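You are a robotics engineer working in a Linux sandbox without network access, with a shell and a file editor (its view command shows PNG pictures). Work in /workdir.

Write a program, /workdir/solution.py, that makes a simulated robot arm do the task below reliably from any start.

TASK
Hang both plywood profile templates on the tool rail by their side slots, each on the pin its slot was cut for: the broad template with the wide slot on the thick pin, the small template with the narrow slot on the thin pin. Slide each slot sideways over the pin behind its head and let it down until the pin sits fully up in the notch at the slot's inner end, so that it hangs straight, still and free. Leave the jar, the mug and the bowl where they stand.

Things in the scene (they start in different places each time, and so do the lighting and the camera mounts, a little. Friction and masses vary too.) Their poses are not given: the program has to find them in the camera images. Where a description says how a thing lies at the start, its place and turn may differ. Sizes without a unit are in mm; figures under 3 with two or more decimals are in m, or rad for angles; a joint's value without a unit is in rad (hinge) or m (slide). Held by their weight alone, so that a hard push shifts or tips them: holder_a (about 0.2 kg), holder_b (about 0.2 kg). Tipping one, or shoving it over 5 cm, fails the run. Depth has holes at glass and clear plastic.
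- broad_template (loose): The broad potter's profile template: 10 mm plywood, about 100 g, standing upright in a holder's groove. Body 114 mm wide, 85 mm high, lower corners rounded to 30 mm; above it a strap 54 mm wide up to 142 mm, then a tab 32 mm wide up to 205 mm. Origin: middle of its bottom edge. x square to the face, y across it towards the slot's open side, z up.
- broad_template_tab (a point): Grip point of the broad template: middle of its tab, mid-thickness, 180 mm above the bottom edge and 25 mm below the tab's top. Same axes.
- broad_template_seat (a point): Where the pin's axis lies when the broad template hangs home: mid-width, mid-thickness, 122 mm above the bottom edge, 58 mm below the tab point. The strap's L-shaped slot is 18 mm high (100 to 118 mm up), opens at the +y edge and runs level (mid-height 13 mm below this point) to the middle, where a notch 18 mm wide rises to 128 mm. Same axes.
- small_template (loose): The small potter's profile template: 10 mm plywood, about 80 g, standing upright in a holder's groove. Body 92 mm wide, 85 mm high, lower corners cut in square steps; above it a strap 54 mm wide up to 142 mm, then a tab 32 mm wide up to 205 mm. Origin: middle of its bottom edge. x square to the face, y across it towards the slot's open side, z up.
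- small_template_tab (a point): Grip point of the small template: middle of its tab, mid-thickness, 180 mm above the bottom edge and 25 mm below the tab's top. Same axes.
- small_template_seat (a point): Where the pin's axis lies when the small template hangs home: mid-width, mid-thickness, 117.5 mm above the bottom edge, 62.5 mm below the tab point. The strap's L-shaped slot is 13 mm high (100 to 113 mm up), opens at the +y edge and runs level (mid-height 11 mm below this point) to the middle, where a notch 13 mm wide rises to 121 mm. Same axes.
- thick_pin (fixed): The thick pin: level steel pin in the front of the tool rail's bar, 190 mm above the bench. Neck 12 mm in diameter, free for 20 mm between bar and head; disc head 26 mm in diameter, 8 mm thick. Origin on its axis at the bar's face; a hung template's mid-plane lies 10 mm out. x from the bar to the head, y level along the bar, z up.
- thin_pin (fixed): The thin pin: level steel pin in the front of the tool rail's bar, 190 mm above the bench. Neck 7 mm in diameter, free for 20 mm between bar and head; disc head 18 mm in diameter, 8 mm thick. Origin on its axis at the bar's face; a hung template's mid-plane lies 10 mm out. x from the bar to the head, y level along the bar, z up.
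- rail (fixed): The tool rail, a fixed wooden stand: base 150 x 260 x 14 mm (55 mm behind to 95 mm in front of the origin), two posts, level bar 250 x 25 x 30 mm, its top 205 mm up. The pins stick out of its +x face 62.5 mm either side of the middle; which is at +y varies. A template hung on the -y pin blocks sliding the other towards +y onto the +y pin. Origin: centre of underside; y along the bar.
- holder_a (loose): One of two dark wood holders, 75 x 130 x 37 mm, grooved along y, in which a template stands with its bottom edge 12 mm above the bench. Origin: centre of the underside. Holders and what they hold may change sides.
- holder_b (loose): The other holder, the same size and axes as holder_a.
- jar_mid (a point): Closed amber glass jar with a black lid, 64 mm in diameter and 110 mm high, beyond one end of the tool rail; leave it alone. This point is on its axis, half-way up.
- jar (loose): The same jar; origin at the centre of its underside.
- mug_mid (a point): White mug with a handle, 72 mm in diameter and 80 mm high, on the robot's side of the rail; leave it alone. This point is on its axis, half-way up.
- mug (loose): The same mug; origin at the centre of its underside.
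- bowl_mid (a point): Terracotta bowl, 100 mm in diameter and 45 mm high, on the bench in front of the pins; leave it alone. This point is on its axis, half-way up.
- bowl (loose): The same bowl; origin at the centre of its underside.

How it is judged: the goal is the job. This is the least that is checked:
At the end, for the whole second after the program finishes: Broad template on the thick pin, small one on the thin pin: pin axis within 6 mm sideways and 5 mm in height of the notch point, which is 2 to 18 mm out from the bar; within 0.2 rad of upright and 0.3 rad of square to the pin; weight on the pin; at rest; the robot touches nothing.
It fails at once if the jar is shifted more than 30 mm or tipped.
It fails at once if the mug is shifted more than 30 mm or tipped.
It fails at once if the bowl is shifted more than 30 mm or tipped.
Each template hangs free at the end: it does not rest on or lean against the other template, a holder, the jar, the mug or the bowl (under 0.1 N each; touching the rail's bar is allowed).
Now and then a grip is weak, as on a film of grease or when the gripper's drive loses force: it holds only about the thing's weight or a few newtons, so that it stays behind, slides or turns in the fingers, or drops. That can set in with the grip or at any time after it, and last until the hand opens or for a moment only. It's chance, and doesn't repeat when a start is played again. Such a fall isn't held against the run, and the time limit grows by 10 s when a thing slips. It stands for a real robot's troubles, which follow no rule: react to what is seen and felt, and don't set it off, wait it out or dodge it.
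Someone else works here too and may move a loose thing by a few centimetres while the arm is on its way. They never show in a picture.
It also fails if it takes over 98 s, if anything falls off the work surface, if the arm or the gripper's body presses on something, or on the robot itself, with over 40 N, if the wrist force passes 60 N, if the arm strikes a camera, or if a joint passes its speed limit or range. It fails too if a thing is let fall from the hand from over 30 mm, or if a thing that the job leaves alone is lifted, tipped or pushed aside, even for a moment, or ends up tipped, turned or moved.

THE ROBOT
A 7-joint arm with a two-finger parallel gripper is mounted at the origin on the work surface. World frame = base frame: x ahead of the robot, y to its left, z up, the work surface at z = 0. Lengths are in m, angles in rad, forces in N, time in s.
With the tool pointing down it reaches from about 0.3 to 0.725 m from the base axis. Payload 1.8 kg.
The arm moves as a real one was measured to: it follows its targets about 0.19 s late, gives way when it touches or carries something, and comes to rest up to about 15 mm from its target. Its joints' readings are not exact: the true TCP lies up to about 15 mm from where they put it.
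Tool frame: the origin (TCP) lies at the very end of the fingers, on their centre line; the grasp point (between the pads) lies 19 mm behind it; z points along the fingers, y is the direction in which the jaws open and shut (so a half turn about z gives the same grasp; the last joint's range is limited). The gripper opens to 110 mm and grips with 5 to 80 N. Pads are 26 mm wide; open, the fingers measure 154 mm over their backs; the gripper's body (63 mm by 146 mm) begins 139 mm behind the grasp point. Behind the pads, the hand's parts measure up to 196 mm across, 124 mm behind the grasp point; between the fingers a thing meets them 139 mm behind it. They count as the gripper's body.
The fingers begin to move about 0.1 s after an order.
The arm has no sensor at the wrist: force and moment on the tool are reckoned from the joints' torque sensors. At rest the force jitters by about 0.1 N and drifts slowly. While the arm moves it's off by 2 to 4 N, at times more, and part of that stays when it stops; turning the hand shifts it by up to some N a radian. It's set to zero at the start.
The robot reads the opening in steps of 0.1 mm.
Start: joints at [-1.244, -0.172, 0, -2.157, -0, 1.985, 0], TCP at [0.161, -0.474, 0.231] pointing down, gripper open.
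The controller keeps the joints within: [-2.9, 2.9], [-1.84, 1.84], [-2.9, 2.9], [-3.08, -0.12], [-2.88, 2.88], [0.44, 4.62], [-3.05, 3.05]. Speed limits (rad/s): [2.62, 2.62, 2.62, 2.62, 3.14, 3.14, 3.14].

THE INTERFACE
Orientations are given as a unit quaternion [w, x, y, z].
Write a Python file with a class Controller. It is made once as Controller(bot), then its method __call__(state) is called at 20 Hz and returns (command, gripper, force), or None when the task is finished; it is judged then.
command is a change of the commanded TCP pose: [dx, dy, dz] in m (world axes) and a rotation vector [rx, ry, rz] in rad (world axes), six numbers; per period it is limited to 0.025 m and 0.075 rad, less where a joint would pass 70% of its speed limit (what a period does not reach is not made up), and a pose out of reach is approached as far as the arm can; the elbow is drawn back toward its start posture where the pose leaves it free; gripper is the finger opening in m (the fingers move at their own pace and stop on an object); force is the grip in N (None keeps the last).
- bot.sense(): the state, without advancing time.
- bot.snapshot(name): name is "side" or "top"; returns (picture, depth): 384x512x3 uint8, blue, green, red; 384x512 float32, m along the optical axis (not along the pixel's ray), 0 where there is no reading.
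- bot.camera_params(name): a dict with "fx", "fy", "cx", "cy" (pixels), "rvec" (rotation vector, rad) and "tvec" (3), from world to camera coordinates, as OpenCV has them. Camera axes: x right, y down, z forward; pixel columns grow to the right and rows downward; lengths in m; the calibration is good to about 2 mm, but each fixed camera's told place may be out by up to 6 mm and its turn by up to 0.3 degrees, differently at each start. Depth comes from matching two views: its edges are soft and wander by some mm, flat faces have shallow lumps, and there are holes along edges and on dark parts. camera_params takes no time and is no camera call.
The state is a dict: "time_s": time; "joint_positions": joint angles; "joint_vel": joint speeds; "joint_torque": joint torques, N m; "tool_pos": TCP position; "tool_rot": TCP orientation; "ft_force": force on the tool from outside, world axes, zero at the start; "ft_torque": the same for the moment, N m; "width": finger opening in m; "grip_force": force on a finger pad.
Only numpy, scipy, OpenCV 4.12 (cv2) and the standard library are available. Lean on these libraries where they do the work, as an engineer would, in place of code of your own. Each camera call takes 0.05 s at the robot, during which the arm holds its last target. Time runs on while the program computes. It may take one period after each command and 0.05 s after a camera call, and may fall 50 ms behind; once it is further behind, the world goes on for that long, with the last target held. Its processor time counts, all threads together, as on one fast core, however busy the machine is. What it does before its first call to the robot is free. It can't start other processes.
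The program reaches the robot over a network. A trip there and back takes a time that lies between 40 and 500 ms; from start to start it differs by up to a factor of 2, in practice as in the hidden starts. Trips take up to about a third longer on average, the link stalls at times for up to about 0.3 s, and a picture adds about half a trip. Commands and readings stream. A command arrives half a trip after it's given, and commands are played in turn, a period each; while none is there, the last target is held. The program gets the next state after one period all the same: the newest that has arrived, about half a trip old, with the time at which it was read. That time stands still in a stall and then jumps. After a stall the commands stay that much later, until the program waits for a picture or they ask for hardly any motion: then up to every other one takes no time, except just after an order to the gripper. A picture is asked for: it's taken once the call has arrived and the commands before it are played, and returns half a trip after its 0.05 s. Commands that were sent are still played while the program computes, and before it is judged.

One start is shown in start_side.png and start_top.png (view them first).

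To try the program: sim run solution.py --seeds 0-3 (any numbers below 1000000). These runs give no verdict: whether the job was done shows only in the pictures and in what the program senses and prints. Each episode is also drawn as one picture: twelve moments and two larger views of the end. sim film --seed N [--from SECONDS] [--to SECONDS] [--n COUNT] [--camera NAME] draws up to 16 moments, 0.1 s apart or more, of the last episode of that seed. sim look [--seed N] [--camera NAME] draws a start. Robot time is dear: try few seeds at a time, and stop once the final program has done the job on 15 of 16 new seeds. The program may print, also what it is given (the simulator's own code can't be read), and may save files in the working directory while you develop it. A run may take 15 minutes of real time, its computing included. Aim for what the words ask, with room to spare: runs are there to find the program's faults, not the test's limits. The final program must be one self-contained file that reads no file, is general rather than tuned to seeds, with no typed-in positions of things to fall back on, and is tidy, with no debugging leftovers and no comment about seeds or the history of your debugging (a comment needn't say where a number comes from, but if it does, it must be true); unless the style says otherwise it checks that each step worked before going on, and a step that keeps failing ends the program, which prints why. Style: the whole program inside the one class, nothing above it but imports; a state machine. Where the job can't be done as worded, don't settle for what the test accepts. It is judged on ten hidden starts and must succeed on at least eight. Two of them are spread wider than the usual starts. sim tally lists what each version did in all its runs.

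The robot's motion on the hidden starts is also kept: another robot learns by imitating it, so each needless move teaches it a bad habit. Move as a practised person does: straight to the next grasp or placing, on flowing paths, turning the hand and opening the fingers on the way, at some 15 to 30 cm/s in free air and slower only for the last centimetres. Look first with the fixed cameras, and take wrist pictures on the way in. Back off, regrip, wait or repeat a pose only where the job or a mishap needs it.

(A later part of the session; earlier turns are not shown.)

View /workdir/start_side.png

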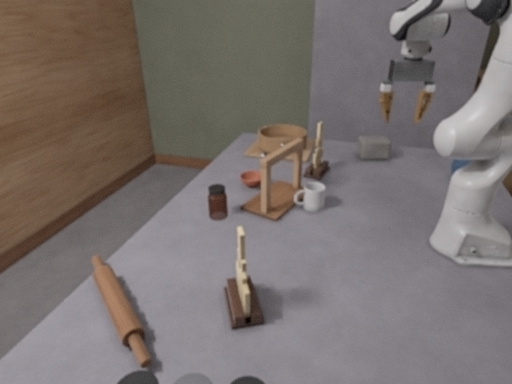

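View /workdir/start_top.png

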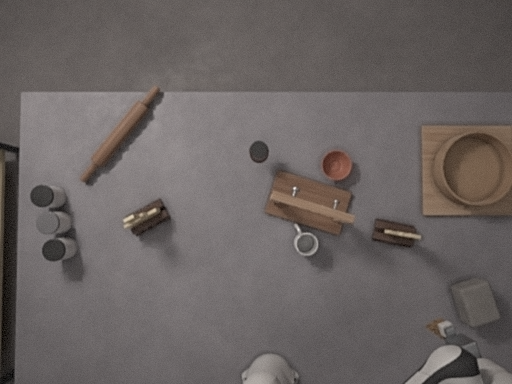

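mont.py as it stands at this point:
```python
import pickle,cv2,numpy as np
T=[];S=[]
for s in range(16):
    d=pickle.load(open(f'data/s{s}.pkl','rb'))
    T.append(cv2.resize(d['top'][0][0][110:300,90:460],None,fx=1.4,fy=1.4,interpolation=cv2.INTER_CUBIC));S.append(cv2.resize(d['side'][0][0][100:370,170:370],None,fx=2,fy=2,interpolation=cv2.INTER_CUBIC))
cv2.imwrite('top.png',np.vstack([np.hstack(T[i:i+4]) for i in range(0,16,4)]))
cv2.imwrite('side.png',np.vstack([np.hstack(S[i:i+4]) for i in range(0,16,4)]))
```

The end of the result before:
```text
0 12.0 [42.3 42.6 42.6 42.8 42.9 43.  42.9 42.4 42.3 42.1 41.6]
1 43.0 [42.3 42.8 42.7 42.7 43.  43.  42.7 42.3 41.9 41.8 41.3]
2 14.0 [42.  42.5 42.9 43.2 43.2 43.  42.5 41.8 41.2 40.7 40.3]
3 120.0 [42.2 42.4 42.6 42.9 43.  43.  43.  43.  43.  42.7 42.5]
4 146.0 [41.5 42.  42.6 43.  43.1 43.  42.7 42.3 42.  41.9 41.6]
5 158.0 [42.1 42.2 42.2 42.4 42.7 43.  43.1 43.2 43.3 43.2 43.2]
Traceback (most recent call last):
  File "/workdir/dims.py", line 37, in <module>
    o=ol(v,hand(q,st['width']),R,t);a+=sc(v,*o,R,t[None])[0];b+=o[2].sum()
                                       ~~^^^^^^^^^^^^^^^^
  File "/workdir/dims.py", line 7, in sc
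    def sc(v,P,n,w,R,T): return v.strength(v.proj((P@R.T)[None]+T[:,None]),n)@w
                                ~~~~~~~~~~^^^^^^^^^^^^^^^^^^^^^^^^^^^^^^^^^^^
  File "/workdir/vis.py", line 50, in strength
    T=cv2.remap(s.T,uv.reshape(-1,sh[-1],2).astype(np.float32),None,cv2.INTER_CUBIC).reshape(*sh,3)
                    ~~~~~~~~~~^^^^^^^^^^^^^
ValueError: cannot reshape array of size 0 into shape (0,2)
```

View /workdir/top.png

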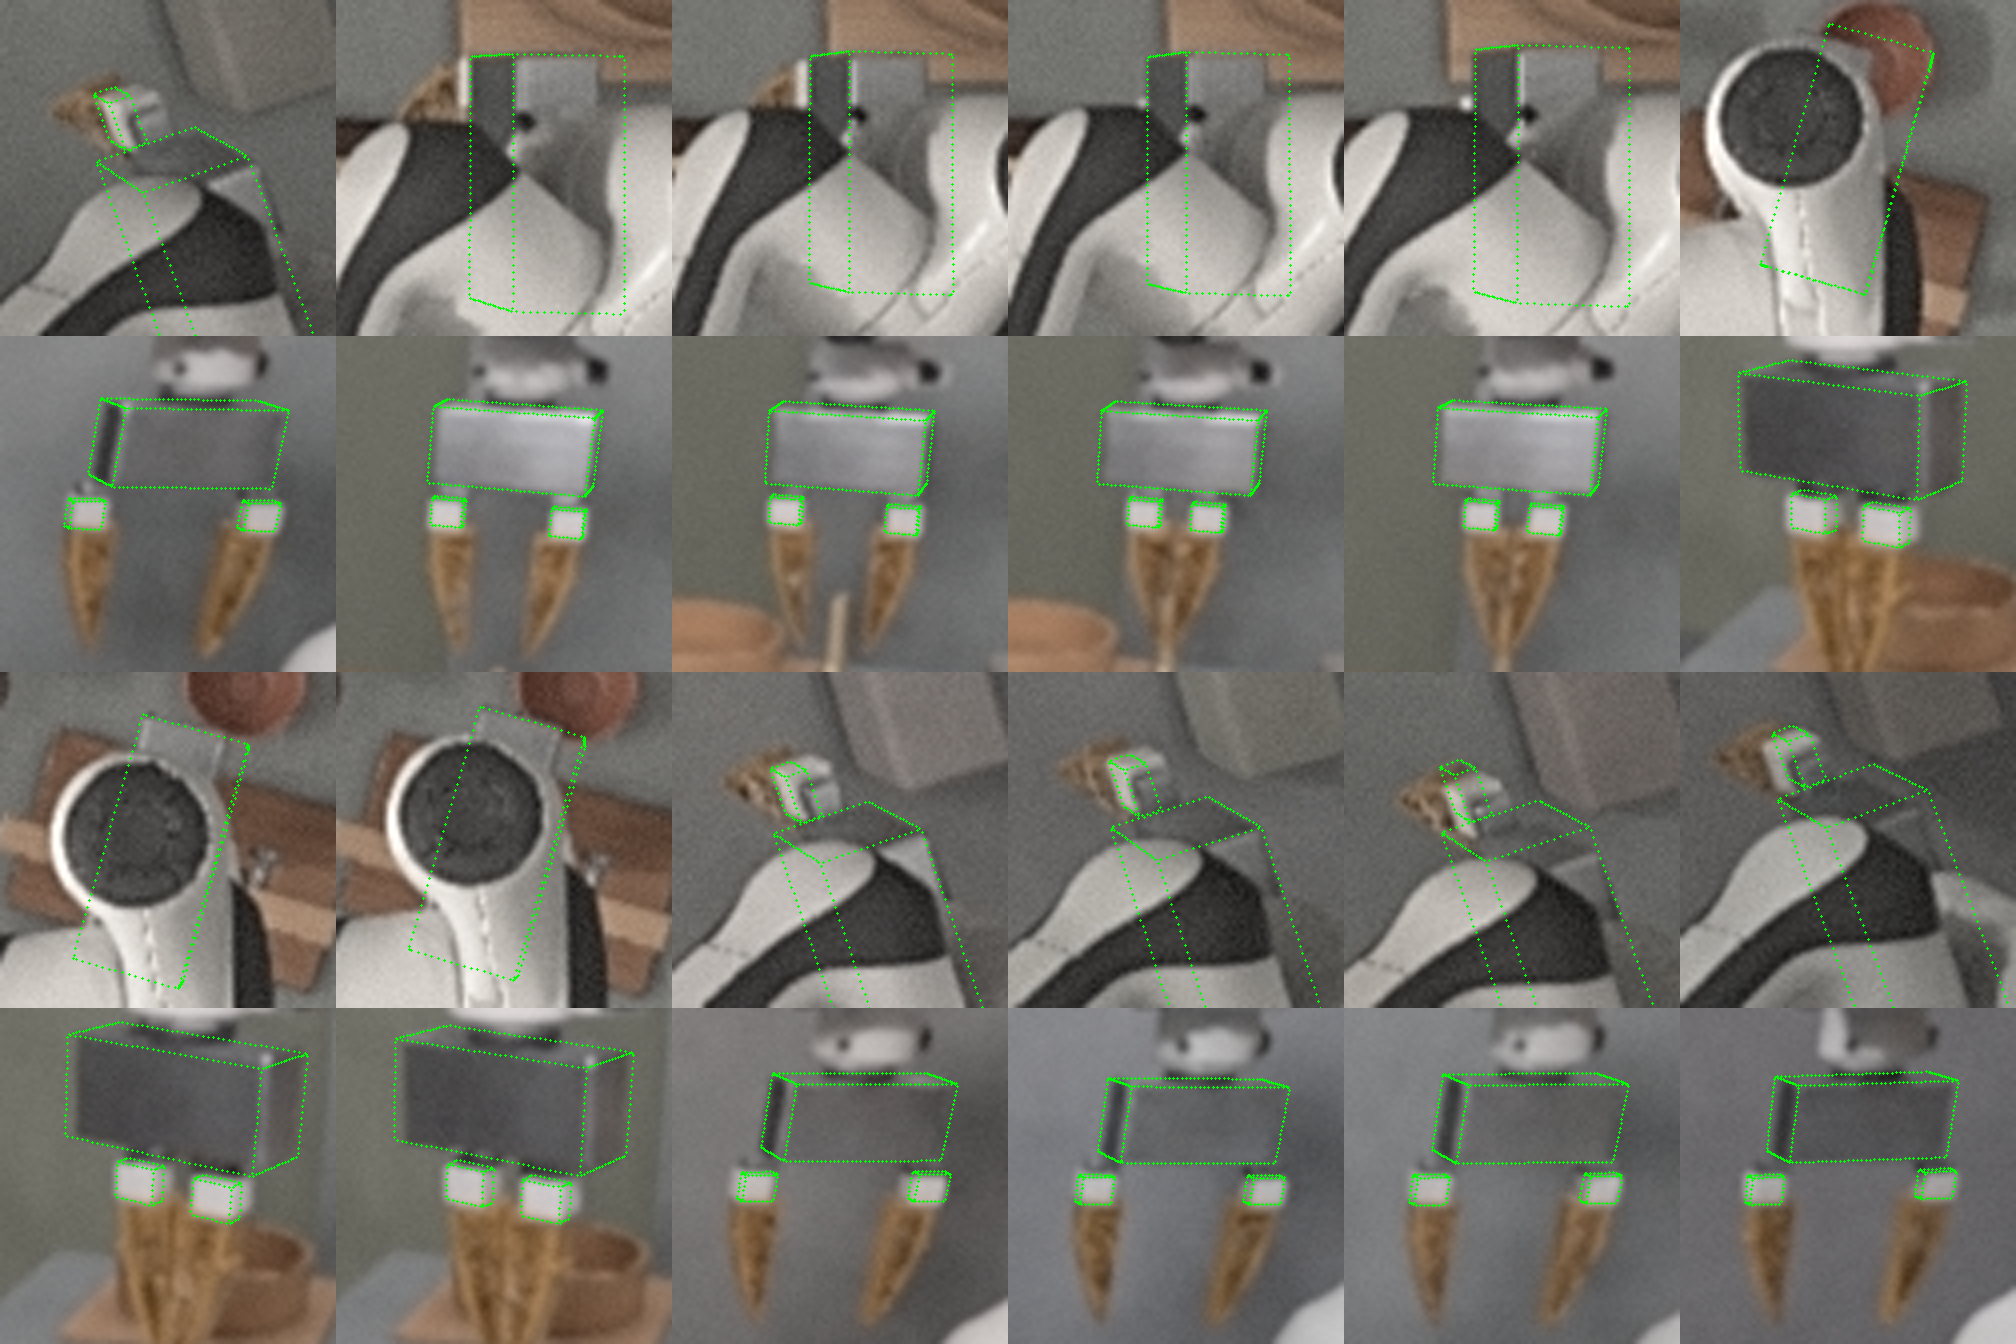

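```bash
cd /workdir; cat > solution.py <<'E'
from collections import deque
from itertools import product
from types import SimpleNamespace

import cv2
import numpy as np
from scipy.ndimage import gaussian_filter1d
from scipy.optimize import least_squares
from scipy.spatial.transform import Rotation


class Controller:
    """Hangs the two profile templates on their pins.

    A state machine: each state is a generator that yields once per control period and
    returns the next state. Things are found by laying the edges of box models over the
    pictures; the last millimetres at the pin are found by touch.

    Poses are 4x4 matrices. The hand frame lies at the TCP with x along the jaws' travel and
    z back along the fingers, so it is level when the tool points down.
    """

    PERIOD = 0.05
    TOOL_AXES = np.array([[0., -1, 0], [-1, 0, 0], [0, 0, -1]])
    # Modified Denavit-Hartenberg rows (a, d, alpha); the last d reaches the TCP.
    LINKS = [(0, 0.333, 0), (0, 0, -np.pi / 2), (0, 0.316, np.pi / 2), (0.0825, 0, np.pi / 2),
             (-0.0825, 0.384, -np.pi / 2), (0, 0, np.pi / 2), (0.088, 0.348, np.pi / 2)]
    STRETCH = 0.69          # longest shoulder-to-wrist distance that is used
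    STEERED = np.array([0, 0, -0.05, 1])  # point the tracking loop steers, near a held slot
    FAST = 0.28
    GRIP = 70.0
    OPEN = 0.06

    GROOVE_Z = 0.012        # a template's bottom edge in its holder
    TAB_Z = 0.205           # top of the tab above the bottom edge
    GRASP_Z = 0.159         # TCP above the bottom edge
    CARRY_Z = 0.135         # bottom edge in transit, clear of the jar
    PIN_Y, PIN_Z = 0.0625, 0.190
    BAR_X = 0.0125          # the bar's face in the rail frame
    FRONT_X = 0.062         # lane in front of the pin heads
    LEAN = -0.035           # pitch that keeps a template's body off the posts

    # ------------------------------------------------------------------ state machine

    def __init__(self, bot):
        self.bot = bot
        self.rail_model = self.model([-55, 95, -130, 130, 0, 14], [-12.5, 12.5, -125, 125, 175, 205],
                                     [-12.5, 12.5, -125, -98, 14, 175], [-12.5, 12.5, 98, 125, 14, 175])
        self.holder_model = self.model([-37.5, 37.5, -65, 65, 0, 12], [-28.5, -6.5, -65, 65, 12, 37],
                                       [6.5, 28.5, -65, 65, 12, 37])
        self.broad = self.template("broad", width=114, slot=18, notch_top=128, neck=12, head=26)
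        self.small = self.template("small", width=92, slot=13, notch_top=121, neck=7, head=18)
        self.cameras = {}
        # Kalman estimate of the arm's error: seven joint offsets and a shift of the base.
        self.offsets = np.zeros(10)
        self.offsets_cov = np.diag([0.006 ** 2] * 7 + [0.004 ** 2] * 3)
        self.wrenches = deque(maxlen=50)
        self.trail = deque(maxlen=5)
        self.state = self.ref = self.part = None
        self.pressing = np.zeros(3)
        self.opening = 0.11
        self.steps = self.survey()

    def __call__(self, state):
        self.read(state)
        if self.ref is None:
            self.ref = self.coordinates(self.hand)
            self.sent = self.expected = self.hand.copy()
            self.in_flight = deque([self.sent] * 4, maxlen=4)
        while self.steps is not None:
            try:
                next(self.steps)
                return self.command(), self.opening, self.GRIP
            except StopIteration as done:
                self.steps = done.value() if done.value else None
        return None

    def say(self, text):
        print(f"{self.state['time_s']:5.1f} s  {text}")

    def retry(self, why, state, limit=3):
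        """The state that deals with a mishap, or the end if that mishap keeps happening."""
        part = self.part
        part.mishaps[why] = part.mishaps.get(why, 0) + 1
        if part.mishaps[why] > limit:
            return self.give_up(f"{part.name} template: {why}, {limit + 1} times")
        self.say(f"{part.name} template: {why}")
        return state

    def give_up(self, why):
        self.say(f"giving up: {why}")

    # ------------------------------------------------------------------ states

    def survey(self):
        """Find the rail and the templates, and plan the order and the hand's turns."""
        for _ in range(3):
            views = self.look()
            if self.find_scene(*views):
                break
            yield
        else:
            return self.give_up("cannot find the rail and both templates")
        self.sight_hand(views, noise=0.005)
        self.todo = sorted([self.broad, self.small], key=lambda part: -part.pin_y)
        self.choose_turns()
        self.opening = self.OPEN
        return self.reach

    def reach(self):
        """Move to just above the next template's tab."""
        self.part = self.todo[0]
        here, goal = self.ref[:3], self.grasp_pose(0.078)
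        stops = []
        if np.linalg.norm(goal[:2, 3] - here[:2]) > 0.1:
            near_rail = np.linalg.norm(here[:2] - self.rail[:2, 3]) < 0.2
            if near_rail:
                stops.append((np.r_[here[:2], 0.325], 0.2))
            middle = np.r_[(here[:2] + goal[:2, 3]) / 2, 0.32 if near_rail else 0.28]
            middle[:2] *= max(1, 0.39 / np.linalg.norm(middle[:2]))
            stops.append((middle, self.FAST))
        yield from self.travel(stops + [(goal, self.FAST)], blend=0.025)
        yield from self.wait(3)
        return self.aim

    def aim(self):
        """Look again from above the tab: the holder may have been moved."""
        views = self.look()
        self.sight_hand(views)
        before = self.part.pose[:3, 3]
        if not self.refind(self.part, views):
            yield
            return self.retry("not seen in its holder", self.aim, limit=2)
        moved = np.linalg.norm(self.part.pose[:3, 3] - before)
        if moved > 0.008:
            self.say(f"{self.part.name} template has moved by {moved * 1000:.0f} mm")
        return self.grasp

    def grasp(self):
        """Come down round the tab and close."""
        goal = self.grasp_pose(0)
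        force = self.state["ft_force"][2]
        struck = yield from self.travel([(self.grasp_pose(0.062), 0.15), (goal, 0.12)], blend=0.008,
                                        until=lambda: self.state["ft_force"][2] > force + 8)
        if struck:
            return self.retry("the fingers met something", self.reach)
        yield from self.wait(14, until=lambda: np.linalg.norm(self.hand[:3, 3] - goal[:3, 3]) < 0.005)
        self.opening = 0.0
        yield from self.wait(24, until=lambda: self.state["grip_force"] > 0.6 * self.GRIP)
        if not self.holding() or self.state["grip_force"] < 0.5 * self.GRIP:
            self.opening = self.OPEN
            yield from self.wait(20, until=lambda: self.state["width"] > 0.04)
            return self.retry("no firm grip", self.reach)
        self.grasp_joints = self.state["joint_positions"].copy()
        self.slip = np.eye(4)
        return self.carry

    def carry(self):
        """Lift out of the groove and go round the rail's end to the front of the pin."""
        part = self.part
        x, y, _ = self.in_rail(self.held()[:3, 3])
        side, entry = np.sign(y), self.entry_y()
        stops = [(self.ref[:3] + [0, 0, 0.04], 0.12), (self.ref[:3] + [0, 0, 0.085], 0.2)]
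        corner = max(0.205, min(abs(y), 0.23))
        if x < self.FRONT_X - 0.01:
            stops.append((self.rail_pose(self.FRONT_X - 0.01, side * corner, self.CARRY_Z), self.FAST))
        stops += [(self.rail_pose(self.FRONT_X + 0.005, side * 0.15, self.CARRY_Z), self.FAST)]
        if side > 0:
            stops.append((self.rail_pose(self.FRONT_X + 0.005, entry + 0.07, self.CARRY_Z - 0.01), self.FAST))
        stops.append((self.rail_pose(self.FRONT_X, entry, self.PIN_Z - part.slot_z), 0.2))
        lost = yield from self.travel(stops, blend=0.015, keep_turn=2, until=lambda: not self.holding())
        if lost:
            return self.recover
        yield from self.wait(3)
        return self.inspect

    def inspect(self):
        """See where the hand really is, and whether the template has shifted in it."""
        views = self.look()
        if not self.holding():
            return self.recover
        self.sight_hand(views)
        self.sight_held(views)
        return self.touch
        yield

    def touch(self):
        """Bring the strap against the bar, beside the pin and with the slot at its height."""
        z = self.PIN_Z - self.part.slot_z
        self.tare()
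        yield from self.travel([(self.rail_pose(self.BAR_X + 0.028, self.entry_y(), z), 0.06)], end_speed=0.025)
        felt = yield from self.creep(-self.rail[:3, 0], 0.025, 0.045, lambda: (
            self.push()[0] > 1.3 or self.slot_error()[0] < -0.012))
        self.say(f"touch {felt} {self.slot_error() * 1000} {self.push()}")
        if not self.holding():
            return self.recover
        self.bar_x = self.slot_error()[0]
        return self.slide

    def slide(self):
        """Slide the slot over the neck until the pin meets the slot's inner end."""
        start = self.slot_error()
        yield from self.travel([(self.pin_pose(self.bar_x + 0.003, start[1] + 0.004, 0), 0.04)], end_speed=0.025)
        self.tare()

        def stopped():
            force, y = -self.push()[1], self.slot_error()[1]
            return y > 0.012 or force > 5.5 or (y > -0.015 and force > 2 and self.speed(self.rail[:3, 1]) < 0.007)

        yield from self.creep(self.rail[:3, 1], lambda: 0.03 if self.slot_error()[1] < -0.022 else 0.018,
                              0.035 - start[1], stopped)
        self.say(f"slide {self.slot_error() * 1000} {self.push()}")
        if not self.holding():
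            return self.recover
        if self.slot_error()[1] < -0.018:
            return self.retry("the slot missed the pin", self.seek)
        return self.lower

    def seek(self):
        return self.give_up("seek")
        yield

    def lower(self):
        """Let the template down until the pin carries it at the top of the notch."""
        part = self.part
        _, y, z = self.slot_error()
        yield from self.travel([(self.pin_pose(self.bar_x + 0.004, y - 0.002, z - 0.003), 0.05)], end_speed=0.025)
        self.tare()
        felt = yield from self.creep([0, 0, -1], 0.025, part.drop + 0.025, lambda: (
            (self.push()[2] > 3 and self.speed([0, 0, -1]) < 0.008) or z - self.slot_error()[2] > part.drop + 0.007))
        self.say(f"lower {felt} {self.slot_error() * 1000} {self.push()} drop {part.drop}")
        if z - self.slot_error()[2] < part.drop - 0.0045:
            return self.retry("the pin is not in the notch", self.seek)
        return self.release

    def release(self):
        """Ease off, let go, and go on to the next template or to the last look."""
        x, y, z = self.slot_error()
        yield from self.travel([(self.pin_pose(self.bar_x + 0.004, y, z), 0.06)])
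        self.opening = self.OPEN
        yield from self.wait(20, until=lambda: self.state["width"] > 0.02)
        self.todo.pop(0)
        if self.todo:
            return self.reach
        yield from self.travel([(self.ref[:3] + [0, 0, 0.08], 0.2)])
        yield from self.wait(4)
        views = self.look()
        self.say("both templates hang")

    def recover(self):
        return self.give_up("lost")
        yield

    # ------------------------------------------------------------------ task geometry

    @staticmethod
    def pose(position=(0, 0, 0), yaw=0.0, pitch=0.0, roll=0.0):
        matrix = np.eye(4)
        matrix[:3, :3] = Rotation.from_euler("ZYX", [yaw, pitch, roll]).as_matrix()
        matrix[:3, 3] = position
        return matrix

    @staticmethod
    def apply(pose, points):
        return np.asarray(points) @ pose[:3, :3].T + pose[:3, 3]

    @staticmethod
    def yaw_of(pose):
        return np.arctan2(pose[1, 0], pose[0, 0])

    def coordinates(self, pose):
        """Position, yaw, pitch and roll, with the yaw that keeps the last joint within a half turn."""
        yaw, pitch, roll = Rotation.from_matrix(pose[:3, :3]).as_euler("ZYX")
        neutral = np.arctan2(pose[1, 3], pose[0, 3]) + np.pi / 2
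        return np.r_[pose[:3, 3], neutral + (yaw - neutral + np.pi) % (2 * np.pi) - np.pi, pitch, roll]

    def choose_turns(self):
        """Of the two ways to grasp each tab, take those that turn the last joint least."""
        def cost(turns):
            angles = [self.state["joint_positions"][6]]
            for part, turn in zip(self.todo, turns):
                for pose in (part.pose, self.rail):
                    x, y, _, yaw = self.coordinates(pose @ self.pose(yaw=turn))[:4]
                    angles.append(np.arctan2(y, x) + np.pi / 2 - yaw)
            return np.abs(np.diff(angles)).sum() + 100 * max(0, np.abs(angles).max() - 2.6)

        for part, turn in zip(self.todo, min(product((0, np.pi), repeat=2), key=cost)):
            part.turn = turn

    def grasp_pose(self, above):
        return self.part.pose @ self.pose([0, 0, self.GRASP_Z + above], self.part.turn)

    def hold(self):
        """The template's pose in the hand: centred between the pads and parallel to them."""
        turn = self.pose(yaw=self.part.turn)
        seen = np.linalg.inv(self.kinematics(self.grasp_joints) @ turn) @ self.part.pose
        return turn @ self.slip @ self.pose([0, *seen[1:3, 3]], roll=np.arctan2(seen[2, 1], seen[1, 1]))

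    def held(self):
        return self.hand @ self.hold()

    def holding(self):
        return 0.004 < self.state["width"] < 0.016

    def in_rail(self, point):
        return (point - self.rail[:3, 3]) @ self.rail[:3, :3]

    def entry_y(self):
        """Where along the rail the strap clears the pin's head with room to spare."""
        return self.part.pin_y - self.part.head / 2 - 0.027 - 0.013

    def rail_pose(self, x, y, z):
        """Hand pose that puts the slot at x, y in the rail frame and the bottom edge at height z."""
        slot = self.part.slot_z
        return (self.rail @ self.pose([x, y, z + slot], pitch=self.LEAN) @ self.pose([0, 0, -slot])
                @ np.linalg.inv(self.hold()))

    def slot_error(self):
        """Offset along the rail's axes from: strap on the bar, pin at the end of the level slot."""
        part = self.part
        return (self.in_rail(self.apply(self.held(), [0, -part.play, part.slot_z]))
                - [self.BAR_X + 0.005, part.pin_y, self.PIN_Z])

    def pin_pose(self, x, y, z):
        """Hand pose that gives this slot_error."""
        part = self.part
        return self.rail_pose(self.BAR_X + 0.005 + x, part.pin_y + part.play + y, self.PIN_Z - part.slot_z + z)

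    # ------------------------------------------------------------------ arm

    def kinematics(self, joints, offsets=None):
        """The hand's pose for these joint readings, corrected by the arm's estimated error."""
        offsets = self.offsets if offsets is None else offsets
        pose = np.eye(4)
        pose[:3, 3] = offsets[7:]
        for (a, d, alpha), angle in zip(self.LINKS, joints + offsets[:7]):
            c, s, ca, sa = np.cos(angle), np.sin(angle), np.cos(alpha), np.sin(alpha)
            pose = pose @ [[c, -s, 0, a], [s * ca, c * ca, -sa, -sa * d], [s * sa, c * sa, ca, ca * d], [0, 0, 0, 1]]
        pose[:3, :3] = pose[:3, :3] @ self.flange_to_hand
        return pose

    def read(self, state):
        if self.state is None:
            self.flange_to_hand = np.eye(3)
            flange = self.kinematics(state["joint_positions"])[:3, :3]
            tool = Rotation.from_quat(np.roll(state["tool_rot"], -1)).as_matrix()
            self.flange_to_hand = flange.T @ tool @ self.TOOL_AXES
        self.fresh = self.state is None or state["time_s"] > self.state["time_s"]
        self.state = state
        self.hand = self.kinematics(state["joint_positions"])
        if self.fresh:
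            self.wrenches.append(np.r_[state["ft_force"], state["ft_torque"]])
            self.trail.append((state["time_s"], (self.hand @ self.STEERED)[:3]))

    def speed(self, direction):
        (then, old), (now, new) = self.trail[0], self.trail[-1]
        return (new - old) @ direction / (now - then)

    def tare(self, learn=False):
        """Zero the wrench, and learn from recent readings how force noise shows in the moment."""
        recent = np.array(self.wrenches)
        self.zero = recent[-4:].mean(0)
        self.coupling = np.array([[0, -0.172, 0], [0.172, 0, 0], [0, 0, 0]])

    def push(self):
        """Force on the template along the rail's axes.

        The level parts come from the moment left after taking out the force noise's share,
        which is much steadier than the force readings.
        """
        wrench = np.mean([self.wrenches[-1], self.wrenches[-2]], 0) - self.zero
        moment = (wrench[3:] - wrench[:3] @ self.coupling) @ self.rail[:3, :3]
        return np.array([-moment[1] / 0.18, moment[0] / 0.18, wrench[2]])

    def within_reach(self, pose):
        """Tilt the tool outward where pointing straight down would overstretch the arm."""
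        outward = np.r_[pose[:2, 3], 0] / np.linalg.norm(pose[:2, 3])
        wrist = pose[:3, 3] + self.LINKS[6][1] * pose[:3, 2] - self.LINKS[6][0] * outward
        excess = np.linalg.norm(wrist - [0, 0, self.LINKS[0][1]]) - self.STRETCH
        tilt = np.logaddexp(0, excess / 0.005) * 0.005 / 0.35
        pose[:3, :3] = Rotation.from_rotvec(np.cross(outward, [0, 0, tilt])).as_matrix() @ pose[:3, :3]
        return pose

    def command(self):
        """The reference's step, plus integral action on the error from where the arm should be by now."""
        def between(start, end):
            return np.r_[end[:3, 3] - start[:3, 3], Rotation.from_matrix(end[:3, :3] @ start[:3, :3].T).as_rotvec()]

        target = self.within_reach(self.pose(self.ref[:3], *self.ref[3:]))
        step = between(self.sent, target)
        self.sent = target
        motion = 0.25 * between(self.expected, self.in_flight[0])
        self.in_flight.append(target)
        self.expected = self.expected.copy()
        self.expected[:3, 3] += motion[:3]
        self.expected[:3, :3] = Rotation.from_rotvec(motion[3:]).as_matrix() @ self.expected[:3, :3]
        if self.fresh:
            error = ((self.expected - self.hand) @ self.STEERED)[:3]
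            # Error along the path is mostly lag, and error along a push is contact.
            error -= motion[:3] * (error @ motion[:3]) / (motion[:3] @ motion[:3] + 0.0005 ** 2)
            error -= self.pressing * (error @ self.pressing)
            step[:3] += 1.8 * self.PERIOD * np.clip(error, -0.01, 0.01)
            twist = between(self.hand, self.expected)[3:]
            step[3:] += 0.7 * self.PERIOD * (twist - np.clip(twist, -0.02, 0.02)) * (np.abs(motion[3:]) < 0.003)
        return step

    def wait(self, periods, until=lambda: False):
        for _ in range(periods):
            if until():
                return
            yield

    def travel(self, stops, blend=0.003, end_speed=0.0, keep_turn=0, until=lambda: False):
        """Follow a rounded path through (pose or position, speed) stops; True if `until` cut it short.

        The hand turns evenly between the stops that are poses, but not before stop `keep_turn`.
        """
        rows = np.array([self.ref] + [self.coordinates(stop) if stop.ndim == 2 else np.r_[stop, [np.nan] * 3]
                                      for stop, _ in stops])
        rows[:keep_turn, 3:] = self.ref[3:]
        along = np.r_[0, np.cumsum(np.linalg.norm(np.diff(rows[:, :3], axis=0), axis=1) + 1e-6)]
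        s, ds = np.linspace(0, along[-1], max(8, int(along[-1] / 0.001)), retstep=True)
        path = np.column_stack([np.interp(s, along[np.isfinite(c)], c[np.isfinite(c)]) for c in rows.T])
        pad = len(s) - 1
        path = np.pad(path, ((pad, pad), (0, 0)), "reflect", reflect_type="odd")
        path = gaussian_filter1d(path, min(blend / ds, pad / 4), axis=0)[pad:-pad]

        slope = np.gradient(path, ds, axis=0)
        bend = np.linalg.norm(np.gradient(slope[:, :3], ds, axis=0), axis=1)
        limits = np.array([speed for _, speed in stops])[np.searchsorted(along[1:-1], s)]
        squared = np.minimum.reduce([limits, np.sqrt(0.9 / (bend + 1e-9)),
                                     1.1 / (np.linalg.norm(slope[:, 3:], axis=1) + 1e-9)]) ** 2
        squared[0] = min(squared[0], 0.02 ** 2)
        squared[-1] = min(squared[-1], end_speed ** 2)
        gain = 2 * 0.55 * s
        squared = np.minimum(np.minimum.accumulate(squared - gain) + gain,
                             np.minimum.accumulate((squared + gain)[::-1])[::-1] - gain)
        speed = np.sqrt(np.maximum(squared, 0))
        times = np.r_[0, np.cumsum(2 * ds / (speed[1:] + speed[:-1]))]
        for t in np.linspace(0, times[-1], int(np.ceil(times[-1] / self.PERIOD)) + 1)[1:]:
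            if until():
                return True
            self.ref = np.array([np.interp(t, times, column) for column in path.T])
            yield
        return False

    def creep(self, direction, speed, distance, until):
        """Feel ahead, pausing while no readings arrive; True if `until` came true within the distance."""
        self.pressing = np.array(direction, float)
        while distance > 0 and not until() and self.holding():
            if self.fresh:
                step = (speed() if callable(speed) else speed) * self.PERIOD
                self.ref[:3] += self.pressing * step
                distance -= step
            yield
        self.pressing = np.zeros(3)
        return until()

    # ------------------------------------------------------------------ models

    @staticmethod
    def model(*boxes):
        """Points along the edges of a union of boxes, each [x0, x1, y0, y1, z0, z1] in mm."""
        boxes = np.reshape(boxes, (-1, 3, 2)) / 1000
        points, axes = [], []
        for box, axis in product(boxes, range(3)):
            count = max(1, round(np.ptp(box[axis]) / 0.005))
            values = list(box)
            values[axis] = box[axis, 0] + np.ptp(box[axis]) * (np.arange(count) + 0.5) / count
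            points += product(*values)
            axes += [axis] * 4 * count
        points, directions = np.array(points), np.eye(3)[axes]
        # Round a true edge, an odd number of the four quadrants is solid.
        probes = points[:, None, None] + 1e-4 * np.array(list(product((-1, 1), repeat=3)))[:, None]
        solid = ((probes > boxes[..., 0]) & (probes < boxes[..., 1])).all(3).any(2).sum(1)
        edge = solid % 4 == 2
        return SimpleNamespace(boxes=boxes, points=points[edge], directions=directions[edge])

    def template(self, name, width, slot, notch_top, neck, head):
        half = width / 2
        model = self.model(*[[-5, 5, *yz] for yz in (
            (15 - half, half - 15, 0, 20), (-half, half, 20, 85), (-27, 27, 85, 100),
            (-27, -slot / 2, 100, notch_top), (slot / 2, 27, 100 + slot, notch_top),
            (-27, 27, notch_top, 142), (-16, 16, 142, 205))])
        slot_z = 100 + slot / 2
        return SimpleNamespace(name=name, model=model, head=head / 1000, slot_z=slot_z / 1000,
                               play=(slot - neck) / 2000, drop=(notch_top - neck / 2 - slot_z) / 1000, mishaps={})

    def hand_model(self, width):
        """The gripper's body and the two white finger mounts."""
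        gap = width * 500
        return self.model([-73, 73, -25, 25, 159, 231], [gap + 12, gap + 43, -13, 13, 120, 146],
                          [-gap - 43, -gap - 12, -13, 13, 120, 146])

    # ------------------------------------------------------------------ vision

    def look(self):
        views = [self.view(name, *self.bot.snapshot(name), self.bot.sense()) for name in ("top", "side")]
        self.read(self.bot.sense())
        for _ in range(self.in_flight.maxlen):
            self.in_flight.append(self.sent)
        self.expected = self.sent
        return views

    def view(self, name, picture, depth, state):
        """A picture, white-balanced on the bench, with its colour gradients and its camera."""
        if name not in self.cameras:
            told = self.bot.camera_params(name)
            matrix = np.array([[told["fx"], 0, told["cx"]], [0, told["fy"], told["cy"]], [0, 0, 1]])
            pose = self.pose(told["tvec"])
            pose[:3, :3] = Rotation.from_rotvec(told["rvec"]).as_matrix()
            self.cameras[name] = SimpleNamespace(matrix=matrix, pose=np.linalg.inv(pose))
        camera = self.cameras[name]
        rows, columns = np.nonzero(depth[::6, ::6])
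        rows, columns = rows * 6, columns * 6
        bench = np.abs(self.unproject(camera, rows, columns, depth[rows, columns])[:, 2]) < 0.015
        colour = (picture / np.median(picture[rows[bench], columns[bench]], 0)).astype(np.float32)
        channels = cv2.transform(colour, np.array([[0.114, 0.587, 0.299], [-2, 2, 0], [0, -2, 2]]))
        channels = cv2.GaussianBlur(channels, (0, 0), 0.5)
        du, dv = (cv2.Sobel(channels, -1, *order, scale=1 / 8) for order in ((1, 0), (0, 1)))
        tensor = cv2.merge([cv2.transform(a * b, np.ones((1, 3))) for a, b in ((du, du), (du, dv), (dv, dv))])
        nearest = cv2.erode(np.where(depth > 0, depth, np.float32(9)), np.ones((5, 5)))
        return SimpleNamespace(camera=camera, colour=colour, depth=depth, nearest=nearest, tensor=tensor, state=state)

    def unproject(self, camera, rows, columns, depth):
        rays = np.column_stack([columns, rows, np.ones(len(rows))]) @ np.linalg.inv(camera.matrix).T
        return self.apply(camera.pose, rays * np.reshape(depth, (-1, 1)))

    @staticmethod
    def project(camera, points, poses=np.eye(4)):
        """Pixel columns, rows and depths of points, for one pose or a stack of poses."""
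        matrix = (camera.matrix @ np.linalg.inv(camera.pose)[:3] @ poses).astype(np.float32)
        image = matrix[..., :3] @ np.transpose(points).astype(np.float32) + matrix[..., 3:]
        depth = image[..., 2, :]
        return image[..., 0, :] / depth, image[..., 1, :] / depth, depth

    @staticmethod
    def sample(image, u, v, method=cv2.INTER_LINEAR):
        return cv2.remap(image, np.atleast_2d(u), np.atleast_2d(v), method)

    def hidden(self, camera, points, model, pose):
        """Which world points the model hides from the camera."""
        inverse = np.linalg.inv(pose)
        points = self.apply(inverse, points)[:, None, :, None]
        rays = self.apply(inverse, camera.pose[:3, 3])[:, None] - points
        cuts = (model.boxes + [2e-4, -2e-4] - points) / (rays + 1e-12)
        enter, leave = cuts.min(3).max(2), cuts.max(3).min(2)
        return (leave > np.maximum(enter, 0)).any(1)

    def outline(self, view, model, pose, others=(), margin=0.1):
        """The model's edge points in sight, their directions in the picture, and their lengths in pixels."""
        u, v, depth = self.project(view.camera, model.points, pose)
        seen = self.sample(view.nearest, u, v, cv2.INTER_NEAREST)[0] > depth - margin
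        for other in [(model, pose), *others]:
            seen[seen] = ~self.hidden(view.camera, self.apply(pose, model.points[seen]), *other)
        ahead = self.project(view.camera, model.points + 0.005 * model.directions, pose)
        du, dv = (ahead[0] - u)[seen], (ahead[1] - v)[seen]
        length = np.hypot(du, dv) + 1e-6
        across = np.array([dv * dv, -2 * du * dv, du * du]) / length ** 2
        return SimpleNamespace(view=view, points=model.points[seen], across=across, length=length)

    def score(self, outlines, poses, every=1):
        """How strongly the pictures show the outlines at each pose, from 0 to 1."""
        total, length = np.zeros(len(poses)), 1e-6
        for line in outlines:
            if len(line.points):
                u, v, _ = self.project(line.view.camera, line.points[::every], poses)
                tensor = self.sample(line.view.tensor, u, v, cv2.INTER_CUBIC if every == 1 else cv2.INTER_LINEAR)
                gradient = np.sqrt(np.maximum(sum(tensor[..., i] * line.across[i, ::every] for i in range(3)), 0))
                total += (gradient / (gradient + 0.1)) @ line.length[::every]
                length += line.length[::every].sum()
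        return total / length

    def align(self, outlines, pose, pivot=(0, 0, 0), **spans):
        """The best pose and its score: a grid search, then ever finer grids round the best.

        Each span is (half range, first step) of x, y, z, roll, pitch or yaw in the model's frame.
        """
        columns = [("x", "y", "z", "roll", "pitch", "yaw").index(name) for name in spans]
        step = np.array([step for _, step in spans.values()])
        grid = np.stack(np.meshgrid(*[np.arange(-round(span / step), round(span / step) + 1) * step
                                      for span, step in spans.values()]), -1).reshape(-1, len(spans))
        around = np.array(list(product((-1, 0, 1), repeat=len(spans))))
        for level in range(6):
            twists = np.zeros((len(grid), 6))
            twists[:, columns] = grid
            moves = np.tile(np.eye(4), (len(grid), 1, 1))
            moves[:, :3, :3] = Rotation.from_rotvec(twists[:, 3:]).as_matrix()
            moves[:, :3, 3] = twists[:, :3] + pivot - moves[:, :3, :3] @ pivot
            scores = self.score(outlines, pose @ moves, 1 if level else 3)
            best = scores.argmax()
            grid = grid[best] + around * step * 0.6 ** (level + 1)
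        return pose @ moves[best], scores[best]

    def find_scene(self, top, side):
        """Locate the rail, the holders and the templates, and tell which goes where."""
        rail, holders = self.spot_rail(top), self.spot_holders(top)
        if rail is None or len(holders) < 2:
            return False
        self.rail, _ = self.align([self.outline(top, self.rail_model, rail, margin=0.3)], rail,
                                  x=(0.009, 0.003), y=(0.015, 0.003), yaw=(0.05, 0.025))
        holders = [self.fit_holder([top], holder, 0.009, 0.12)[0] for holder in holders]
        self.match_side_camera(side, [(self.rail_model, self.rail)] + [(self.holder_model, h) for h in holders])

        fits = {(part.name, i): self.fit_template([top, side], part, holder)
                for part in (self.broad, self.small) for i, holder in enumerate(holders)}
        breadth = [self.breadth([top, side], fits["small", i][0], holders[i]) for i in range(2)]
        first = int(np.argmax(breadth))
        self.dbg = breadth, [fits["broad", i][1] - fits["small", i][1] for i in range(2)]
        for part, i in ((self.broad, first), (self.small, 1 - first)):
            part.holder, part.pose = holders[i], fits[part.name, i][0]
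        self.broad.pin_y = max((self.PIN_Y, -self.PIN_Y), key=lambda y: self.pin_size(top, y))
        self.small.pin_y = -self.broad.pin_y
        return True

    def breadth(self, views, pose, holder):
        return 0

    def spot_rail(self, top):
        """Rough rail pose, from the long narrow patch at the height of its bar."""
        rows, columns = np.nonzero(top.depth)
        points = self.unproject(top.camera, rows, columns, top.depth[rows, columns])
        mask = np.zeros(top.depth.shape, np.uint8)
        mask[rows, columns] = np.abs(points[:, 2] - 0.2) < 0.03
        _, labels, stats, _ = cv2.connectedComponentsWithStats(mask)
        for label in 1 + np.flatnonzero(stats[1:, cv2.CC_STAT_AREA] > 200):
            patch = points[labels[rows, columns] == label, :2]
            spread, axes = np.linalg.eigh(np.cov(patch.T))
            width, length = np.sqrt(12 * spread)
            if width < 0.05 and abs(length - 0.25) < 0.05:
                return self.pose([*patch.mean(0), 0], np.arctan(axes[1, 0] / axes[0, 0]))
        return None

    def spot_holders(self, top):
        """Rough poses of the two dark brown patches most like a holder in size."""
        blue, green, red = cv2.split(cv2.GaussianBlur(top.colour, (0, 0), 1))
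        rows, columns = np.nonzero((red - blue > 0.04) & (green < 0.72))
        height = self.unproject(top.camera, rows, columns, top.depth[rows, columns])[:, 2]
        mask = np.zeros(top.depth.shape, np.uint8)
        mask[rows, columns] = (top.depth[rows, columns] == 0) | ((height > 0.012) & (height < 0.22))
        mask = cv2.morphologyEx(mask, cv2.MORPH_OPEN, np.ones((2, 2)))
        mask = cv2.morphologyEx(mask, cv2.MORPH_CLOSE, cv2.getStructuringElement(cv2.MORPH_ELLIPSE, (11, 11)))
        _, labels, stats, _ = cv2.connectedComponentsWithStats(mask)
        eye, found = top.camera.pose[:3, 3], []
        for label in 1 + np.flatnonzero(stats[1:, cv2.CC_STAT_AREA] > 300):
            rays = self.unproject(top.camera, *np.nonzero(labels == label), 1) - eye
            patch = eye + rays * (0.025 - eye[2]) / rays[:, 2:]
            centre, sides, angle = cv2.minAreaRect(patch[:, :2].astype(np.float32))
            yaw = np.arctan(np.tan(np.radians(angle + 90 * (sides[0] > sides[1]))))
            found.append((abs(min(sides) - 0.075) + abs(max(sides) - 0.135), self.pose([*centre, 0], yaw)))
        return [pose for misfit, pose in sorted(found, key=lambda item: item[0])[:2] if misfit < 0.05]

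    def fit_holder(self, views, pose, shift, turn):
        upright = (self.small.model, pose @ self.pose([0, 0, self.GROOVE_Z]))
        lines = [self.outline(view, self.holder_model, pose, [upright], margin=0.25) for view in views]
        return self.align(lines, pose, x=(shift, 0.003), y=(shift, 0.003), yaw=(turn, 0.06))

    def fit_template(self, views, part, holder):
        """The template's pose in the groove, stood upright as the fingers will hold it, and its score."""
        pose = holder @ self.pose([0, 0, self.GROOVE_Z])
        lines = [self.outline(view, part.model, pose, [(self.holder_model, holder)], margin=0.15) for view in views]
        leaning, score = self.align(lines, pose, y=(0.01, 0.002), pitch=(0.05, 0.0125))
        pose[:3, 3] = leaning[:3, 3]
        self.lean = (np.linalg.inv(holder) @ leaning)[[1, 0], [3, 2]]
        return pose, score

    def match_side_camera(self, side, things):
        """Adjust the side camera's pose so that it sees the things where the top camera puts them."""
        camera = side.camera
        points, pixels = [], []
        for model, pose in things:
            line = self.outline(side, model, pose, margin=0.25)
            lines = [line]
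            if model is self.holder_model:
                lines.append(self.outline(side, self.small.model, pose @ self.pose([0, 0, self.GROOVE_Z]),
                                          [(model, pose)], margin=0.25))
                lines[1].points = lines[1].points + [0, 0, self.GROOVE_Z]
            seen, _ = self.align(lines, pose, x=(0.02, 0.002), z=(0.02, 0.002))
            centre = np.vstack([line.points for line in lines]).mean(0, keepdims=True)
            points.append(self.apply(pose, centre)[0])
            pixels.append(np.ravel(self.project(camera, centre, seen)[:2]))
        told = camera.pose

        def misfit(change):
            camera.pose = told @ self.pose(change[:3] * 0.005, *change[3:] * 0.004)
            local = self.apply(np.linalg.inv(camera.pose), points) @ camera.matrix.T
            return np.r_[np.ravel(local[:, :2] / local[:, 2:] - pixels) / 0.35, change]

        self.camfit = misfit(least_squares(misfit, np.zeros(6), loss="soft_l1", f_scale=2).x)

    def pin_size(self, top, y):
        """How much of the brown base the steel pin at y hides from above."""
        u, v, _ = self.project(top.camera, [[self.BAR_X + 0.02, y, self.PIN_Z]], self.rail)
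        patch = cv2.getRectSubPix(top.colour, (31, 31), (float(u[0]), float(v[0])))
        brown = cv2.GaussianBlur(patch[..., 2] - patch[..., 0], (0, 0), 0.7)
        base = cv2.morphologyEx(brown, cv2.MORPH_CLOSE, np.ones((3, 13)))
        return (1 - brown / np.maximum(base, 0.05))[10:19, 9:22].sum()

    def refind(self, part, views):
        """Update the template's pose in its holder; False if it is not seen there."""
        holder, score = self.fit_holder(views, part.holder, 0.006, 0.06)
        far, far_score = self.fit_holder(views, part.holder, 0.06, 0.3)
        self.say(f"refind {score:.2f} {far_score:.2f} {(holder - part.holder)[:2, 3] * 1000} {(far - part.holder)[:2, 3] * 1000}")
        if far_score > score + 0.02:
            holder, score = self.fit_holder(views, far, 0.006, 0.12)
        pose, score = self.fit_template(views, part, holder)
        self.say(f"template {score:.2f} {self.lean}")
        part.holder, part.pose = holder, pose
        return True

    def sight_hand(self, views, noise=0.002):
        """Find the hand in the pictures and update the estimate of the arm's error."""
        joints = views[1].state["joint_positions"]
        model, believed = self.hand_model(views[1].state["width"]), self.kinematics(joints)
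        seen = believed
        for span, step in ((0.02, 0.004), (0.004, 0.002)):
            lines = []
            for view in views:
                pose = self.kinematics(view.state["joint_positions"] - 0.04 * view.state["joint_vel"])
                relative = np.linalg.inv(believed) @ pose
                line = self.outline(view, model, seen @ relative, margin=0.07)
                line.points = self.apply(relative, line.points)
                lines.append(line)
            seen, score = self.align(lines, seen, x=(span, step), y=(span, step), z=(span, step))

        middle = np.array([0, 0, 0.16, 1])
        error = ((seen - believed) @ middle)[:3]
        jacobian = np.column_stack([((self.kinematics(joints, self.offsets + change) - believed) @ middle)[:3] / 1e-4
                                    for change in 1e-4 * np.eye(10)])
        ray = seen[:3, 3] - views[1].camera.pose[:3, 3]
        scatter = noise ** 2 * (np.eye(3) + 2 * np.outer(ray, ray) / (ray @ ray))
        gain = self.offsets_cov @ jacobian.T @ np.linalg.inv(jacobian @ self.offsets_cov @ jacobian.T + scatter)
        self.offsets = self.offsets + gain @ error
        self.offsets_cov = self.offsets_cov - gain @ jacobian @ self.offsets_cov
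        self.say(f"hand {score:.2f} {[len(l.points) for l in lines]} innov {error * 1000} total {(seen[:3, 3] - views[1].state['tool_pos']) * 1000}")
        self.last_hand = seen

        # The arm has not moved, only the belief about it: move the reference along.
        old, self.hand = self.hand, self.kinematics(self.state["joint_positions"])
        change = self.hand @ np.linalg.inv(old)
        self.ref = self.coordinates(change @ self.pose(self.ref[:3], *self.ref[3:]))
        self.sent = self.expected = self.within_reach(self.pose(self.ref[:3], *self.ref[3:]))
        self.in_flight.extend([self.sent] * self.in_flight.maxlen)

    def sight_held(self, views):
        pass
E
cat > wrap.py <<'E'

import pickle as _pk, time as _tm
np.set_printoptions(precision=2, suppress=True, linewidth=200)
class Controller(Controller):
    def __init__(s, bot):
        super().__init__(bot); s._log=[]; s._pics=[]; s._name='/workdir/logs/%d.pkl'%(_tm.time_ns()%10**9); print('LOG',s._name)
    def view(s,name,pic,dep,st):
        v=super().view(name,pic,dep,st)
        s._pics.append(dict(name=name,pic=pic,dep=dep,st=st,cam=s.bot.camera_params(name),phase=s.steps.__name__,n=len(s._log),mem=s._mem()))
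        return v
    def _mem(s):
        return _pk.dumps({k:v for k,v in s.__dict__.items() if k not in('bot','steps','_log','_pics') and not callable(v)})
    def __call__(s,st):
        out=None
        try:
            out=super().__call__(st)
            if out is not None: s._log.append(dict(st,phase=s.steps.__name__,cmd=out[0],open=out[1],ref=s.ref.copy(),hand=s.hand,exp=s.expected))
        finally:
            if out is None or st['time_s']>96: _pk.dump((s._log,s._pics,s._mem()),open(s._name,'wb'))
        return out
E
cat > off.py <<'E'
import pickle,numpy as np,time,cv2,importlib,sys
from solution import Controller
np.set_printoptions(precision=2,suppress=True,linewidth=200)
class Bot:
    def __init__(s,d): s.d=d
    def camera_params(s,n): return s.d[n+'_cam']
    def snapshot(s,n): return s.d[n][0]
    def sense(s): return s.d['st']
def crop(c,v,items,ctr,h=45,f=4):
    u=np.ravel(c.project(v.camera,[ctr])[:2]).astype(int);u=np.clip(u,h,[512-h,384-h])
    im=cv2.resize(np.clip(v.colour*120,0,255).astype(np.uint8)[u[1]-h:u[1]+h,u[0]-h:u[0]+h],None,fx=f,fy=f,interpolation=cv2.INTER_CUBIC)
    for m,p in items:
        l=c.outline(v,m,p,[i for i in items if i[0] is not m],margin=.25)
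        for q in (np.c_[c.project(v.camera,l.points,p)[:2]]-u+h+.5)*f-.5: cv2.circle(im,tuple(int(round(a)) for a in q),1,(0,255,0),-1)
    return im
if __name__=='__main__':
  for s in range(16):
    d=pickle.load(open(f'data/s{s}.pkl','rb'));c=Controller(Bot(d));t=time.process_time();c(d['st']);t=time.process_time()-t
    V=c.look()
    fl=[]
    for p in(c.broad,c.small):
        a=c.fit_template(V,p,p.holder);l=c.lean;b=c.fit_template(V,p,p.holder@c.pose(yaw=np.pi));fl.append(np.r_[p.holder[1,3],a[1],(a[1]-b[1])*100,l*1e3])
    print(s,'t %.2f'%t,'pins',np.array([c.pin_size(V[0],y) for y in(.0625,-.0625)]),'id',np.array(c.dbg[1])*100,np.array(c.dbg[0]),*fl,'cam',np.abs(c.camfit[:6]).max().round(1),c.camfit[6:])
E
mkdir -p logs; python3 off.py
```

```text
  0.0 s  hand 0.36 [91, 255] innov [ 0.88 17.02 -7.39] total [ 0.88 17.02 -7.09]
0 t 0.37 pins [31.61 21.61] id [ 2.43 -2.58] [0 0] [-0.32  0.57  1.32  4.36 -4.5 ] [ 0.33  0.58  1.86  0.96 19.03] cam 4.0 [ 1.66 -0.22  1.8  -1.47 -0.82 -0.44]
  0.0 s  hand 0.43 [91, 255] innov [ 6.34  8.64 -8.74] total [ 6.34  8.64 -8.44]
1 t 0.42 pins [26.12 34.66] id [ 0.34 -1.51] [0 0] [  0.38   0.57  -0.04 -11.1    6.62] [-0.41  0.6  -0.34  0.37  9.8 ] cam 1.6 [-1.36 -0.35 -1.04  0.48  0.14  0.74]
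  0.0 s  hand 0.48 [90, 255] innov [ 8.5   6.61 -8.35] total [ 8.5   6.61 -8.05]
2 t 0.39 pins [37.81 27.68] id [ 2.47 -1.57] [0 0] [ 0.41  0.61  0.92 -3.9   0.  ] [-0.34  0.58 -0.37  3.23  0.  ] cam 0.7 [-0.18 -0.37 -0.25  0.14  0.38  0.53]
  0.0 s  hand 0.46 [88, 253] innov [ 2.1   0.45 -4.43] total [ 2.1   0.45 -4.13]
3 t 0.44 pins [35.43 25.15] id [ 1.92 -3.21] [0 0] [ 0.37  0.48  0.85 -9.13 -0.97] [-0.29  0.42 -0.4  -2.63 -9.8 ] cam 1.1 [ 0.77 -0.11  0.52 -0.32 -0.65 -0.43]
  0.0 s  hand 0.43 [87, 255] innov [-1.15  9.17 -8.83] total [-1.15  9.17 -8.53]
4 t 0.44 pins [25.57 34.48] id [ 0.83 -3.54] [0 0] [ 0.25  0.55 -0.8   4.03 -2.7 ] [-0.38  0.47  0.95 -6.25 55.55] cam 0.7 [ 0.23 -0.54 -0.35  0.66  0.79  0.25]
  0.0 s  hand 0.42 [94, 255] innov [ 0.54  8.04 -8.72] total [ 0.53  8.04 -8.42]
5 t 0.39 pins [31.92 23.83] id [ 2.16 -0.16] [0 0] [0.26 0.61 0.7  0.97 1.08] [ -0.33   0.55  -1.19 -10.09  13.47] cam 1.9 [-0.5  -0.43 -0.13  0.77  0.83 -0.18]
  0.0 s  hand 0.42 [93, 255] innov [ 1.69  2.09 -4.76] total [ 1.69  2.09 -4.46]
6 t 0.45 pins [31.06 21.37] id [-3.69  1.86] [0 0] [-0.28  0.43  1.45  6.18  8.97] [  0.27   0.47   0.96   4.92 -10.88] cam 2.5 [ 1.05 -0.11  0.91 -1.26 -0.51  0.24]
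  0.0 s  hand 0.41 [92, 255] innov [ 4.    6.44 -5.24] total [ 4.    6.44 -4.94]
7 t 0.47 pins [25.57 34.35] id [ 0.34 -2.4 ] [0 0] [-0.3   0.56  0.06 -5.36  0.97] [  0.34   0.57   0.34 -10.26  -4.73] cam 0.2 [ 0.54 -0.03 -0.21 -0.12  0.29  0.18]
  0.0 s  hand 0.45 [94, 255] innov [ 3.24  4.77 -7.81] total [ 3.24  4.77 -7.51]
8 t 0.39 pins [29.45 42.13] id [-0.7   3.37] [0 0] [-0.46  0.55 -0.38 -4.17  3.42] [ 0.4   0.48  0.51 11.03  4.62] cam 0.9 [-0.84 -0.08  1.14  0.29  0.13 -0.66]
  0.0 s  hand 0.40 [87, 255] innov [ 9.97  9.37 -6.92] total [ 9.97  9.37 -6.62]
9 t 0.38 pins [20.86 36.6 ] id [-2.31  0.93] [0 0] [ 0.33  0.52  0.2   9.76 -1.8 ] [-0.27  0.57 -0.75  3.39 19.12] cam 1.4 [-0.99 -0.86 -0.45  1.05  0.7   1.34]
  0.0 s  hand 0.42 [91, 255] innov [ 3.26  8.97 -5.73] total [ 3.26  8.97 -5.43]
10 t 0.39 pins [23.27 38.85] id [-2.3   2.87] [0 0] [-0.27  0.53 -0.71 10.94  2.77] [ 0.3   0.47  1.09 -3.66  5.88] cam 1.0 [-0.22 -0.72  0.01  0.28  0.43  0.28]
  0.0 s  hand 0.47 [86, 255] innov [-3.54  3.29 -5.36] total [-3.54  3.29 -5.06]
11 t 0.42 pins [31.11 43.06] id [ 0.81 -3.72] [0 0] [-0.33  0.58 -0.49 10.94  5.65] [0.3  0.5  1.39 1.66 6.62] cam 1.7 [ 1.28  0.72 -0.53 -0.52  1.43  0.1 ]
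  0.0 s  hand 0.38 [97, 255] innov [ 4.96 13.56 -5.09] total [ 4.96 13.56 -4.79]
12 t 0.39 pins [17.35 34.82] id [ 2.3  -4.07] [0 0] [-0.38  0.55  1.08  4.22  2.7 ] [0.23 0.55 2.37 7.52 6.42] cam 1.7 [ 0.02 -0.26  0.12  0.44  0.7  -0.52]
  0.0 s  hand 0.39 [95, 255] innov [ 7.11  7.12 -8.14] total [ 7.11  7.12 -7.84]
13 t 0.39 pins [35.7  25.13] id [-1.7   0.59] [0 0] [-0.36  0.42 -0.76  1.23  5.  ] [ 0.36  0.53 -0.26 -3.71 -0.97] cam 1.4 [-1.28  0.15 -0.6   0.61 -0.12 -0.17]
  0.0 s  hand 0.42 [98, 255] innov [ 1.99  8.37 -6.16] total [ 1.99  8.37 -5.86]
14 t 0.38 pins [34.92 25.55] id [-1.41 -0.41] [0 0] [0.29 0.48 0.34 0.   8.85] [-0.42  0.5  -0.64  7.64  7.5 ] cam 1.8 [ 0.4   0.15 -0.39 -0.59  0.49 -0.4 ]
  0.0 s  hand 0.41 [87, 255] innov [ 3.05 10.71 -1.53] total [ 3.05 10.71 -1.23]
15 t 0.37 pins [22.24 32.48] id [-0.81  2.08] [0 0] [ 0.45  0.52 -0.14 10.92  4.62] [-0.43  0.39  0.59 -0.8  -0.97] cam 1.3 [-0.1   0.13 -1.02 -0.63 -0.56  0.88]
```

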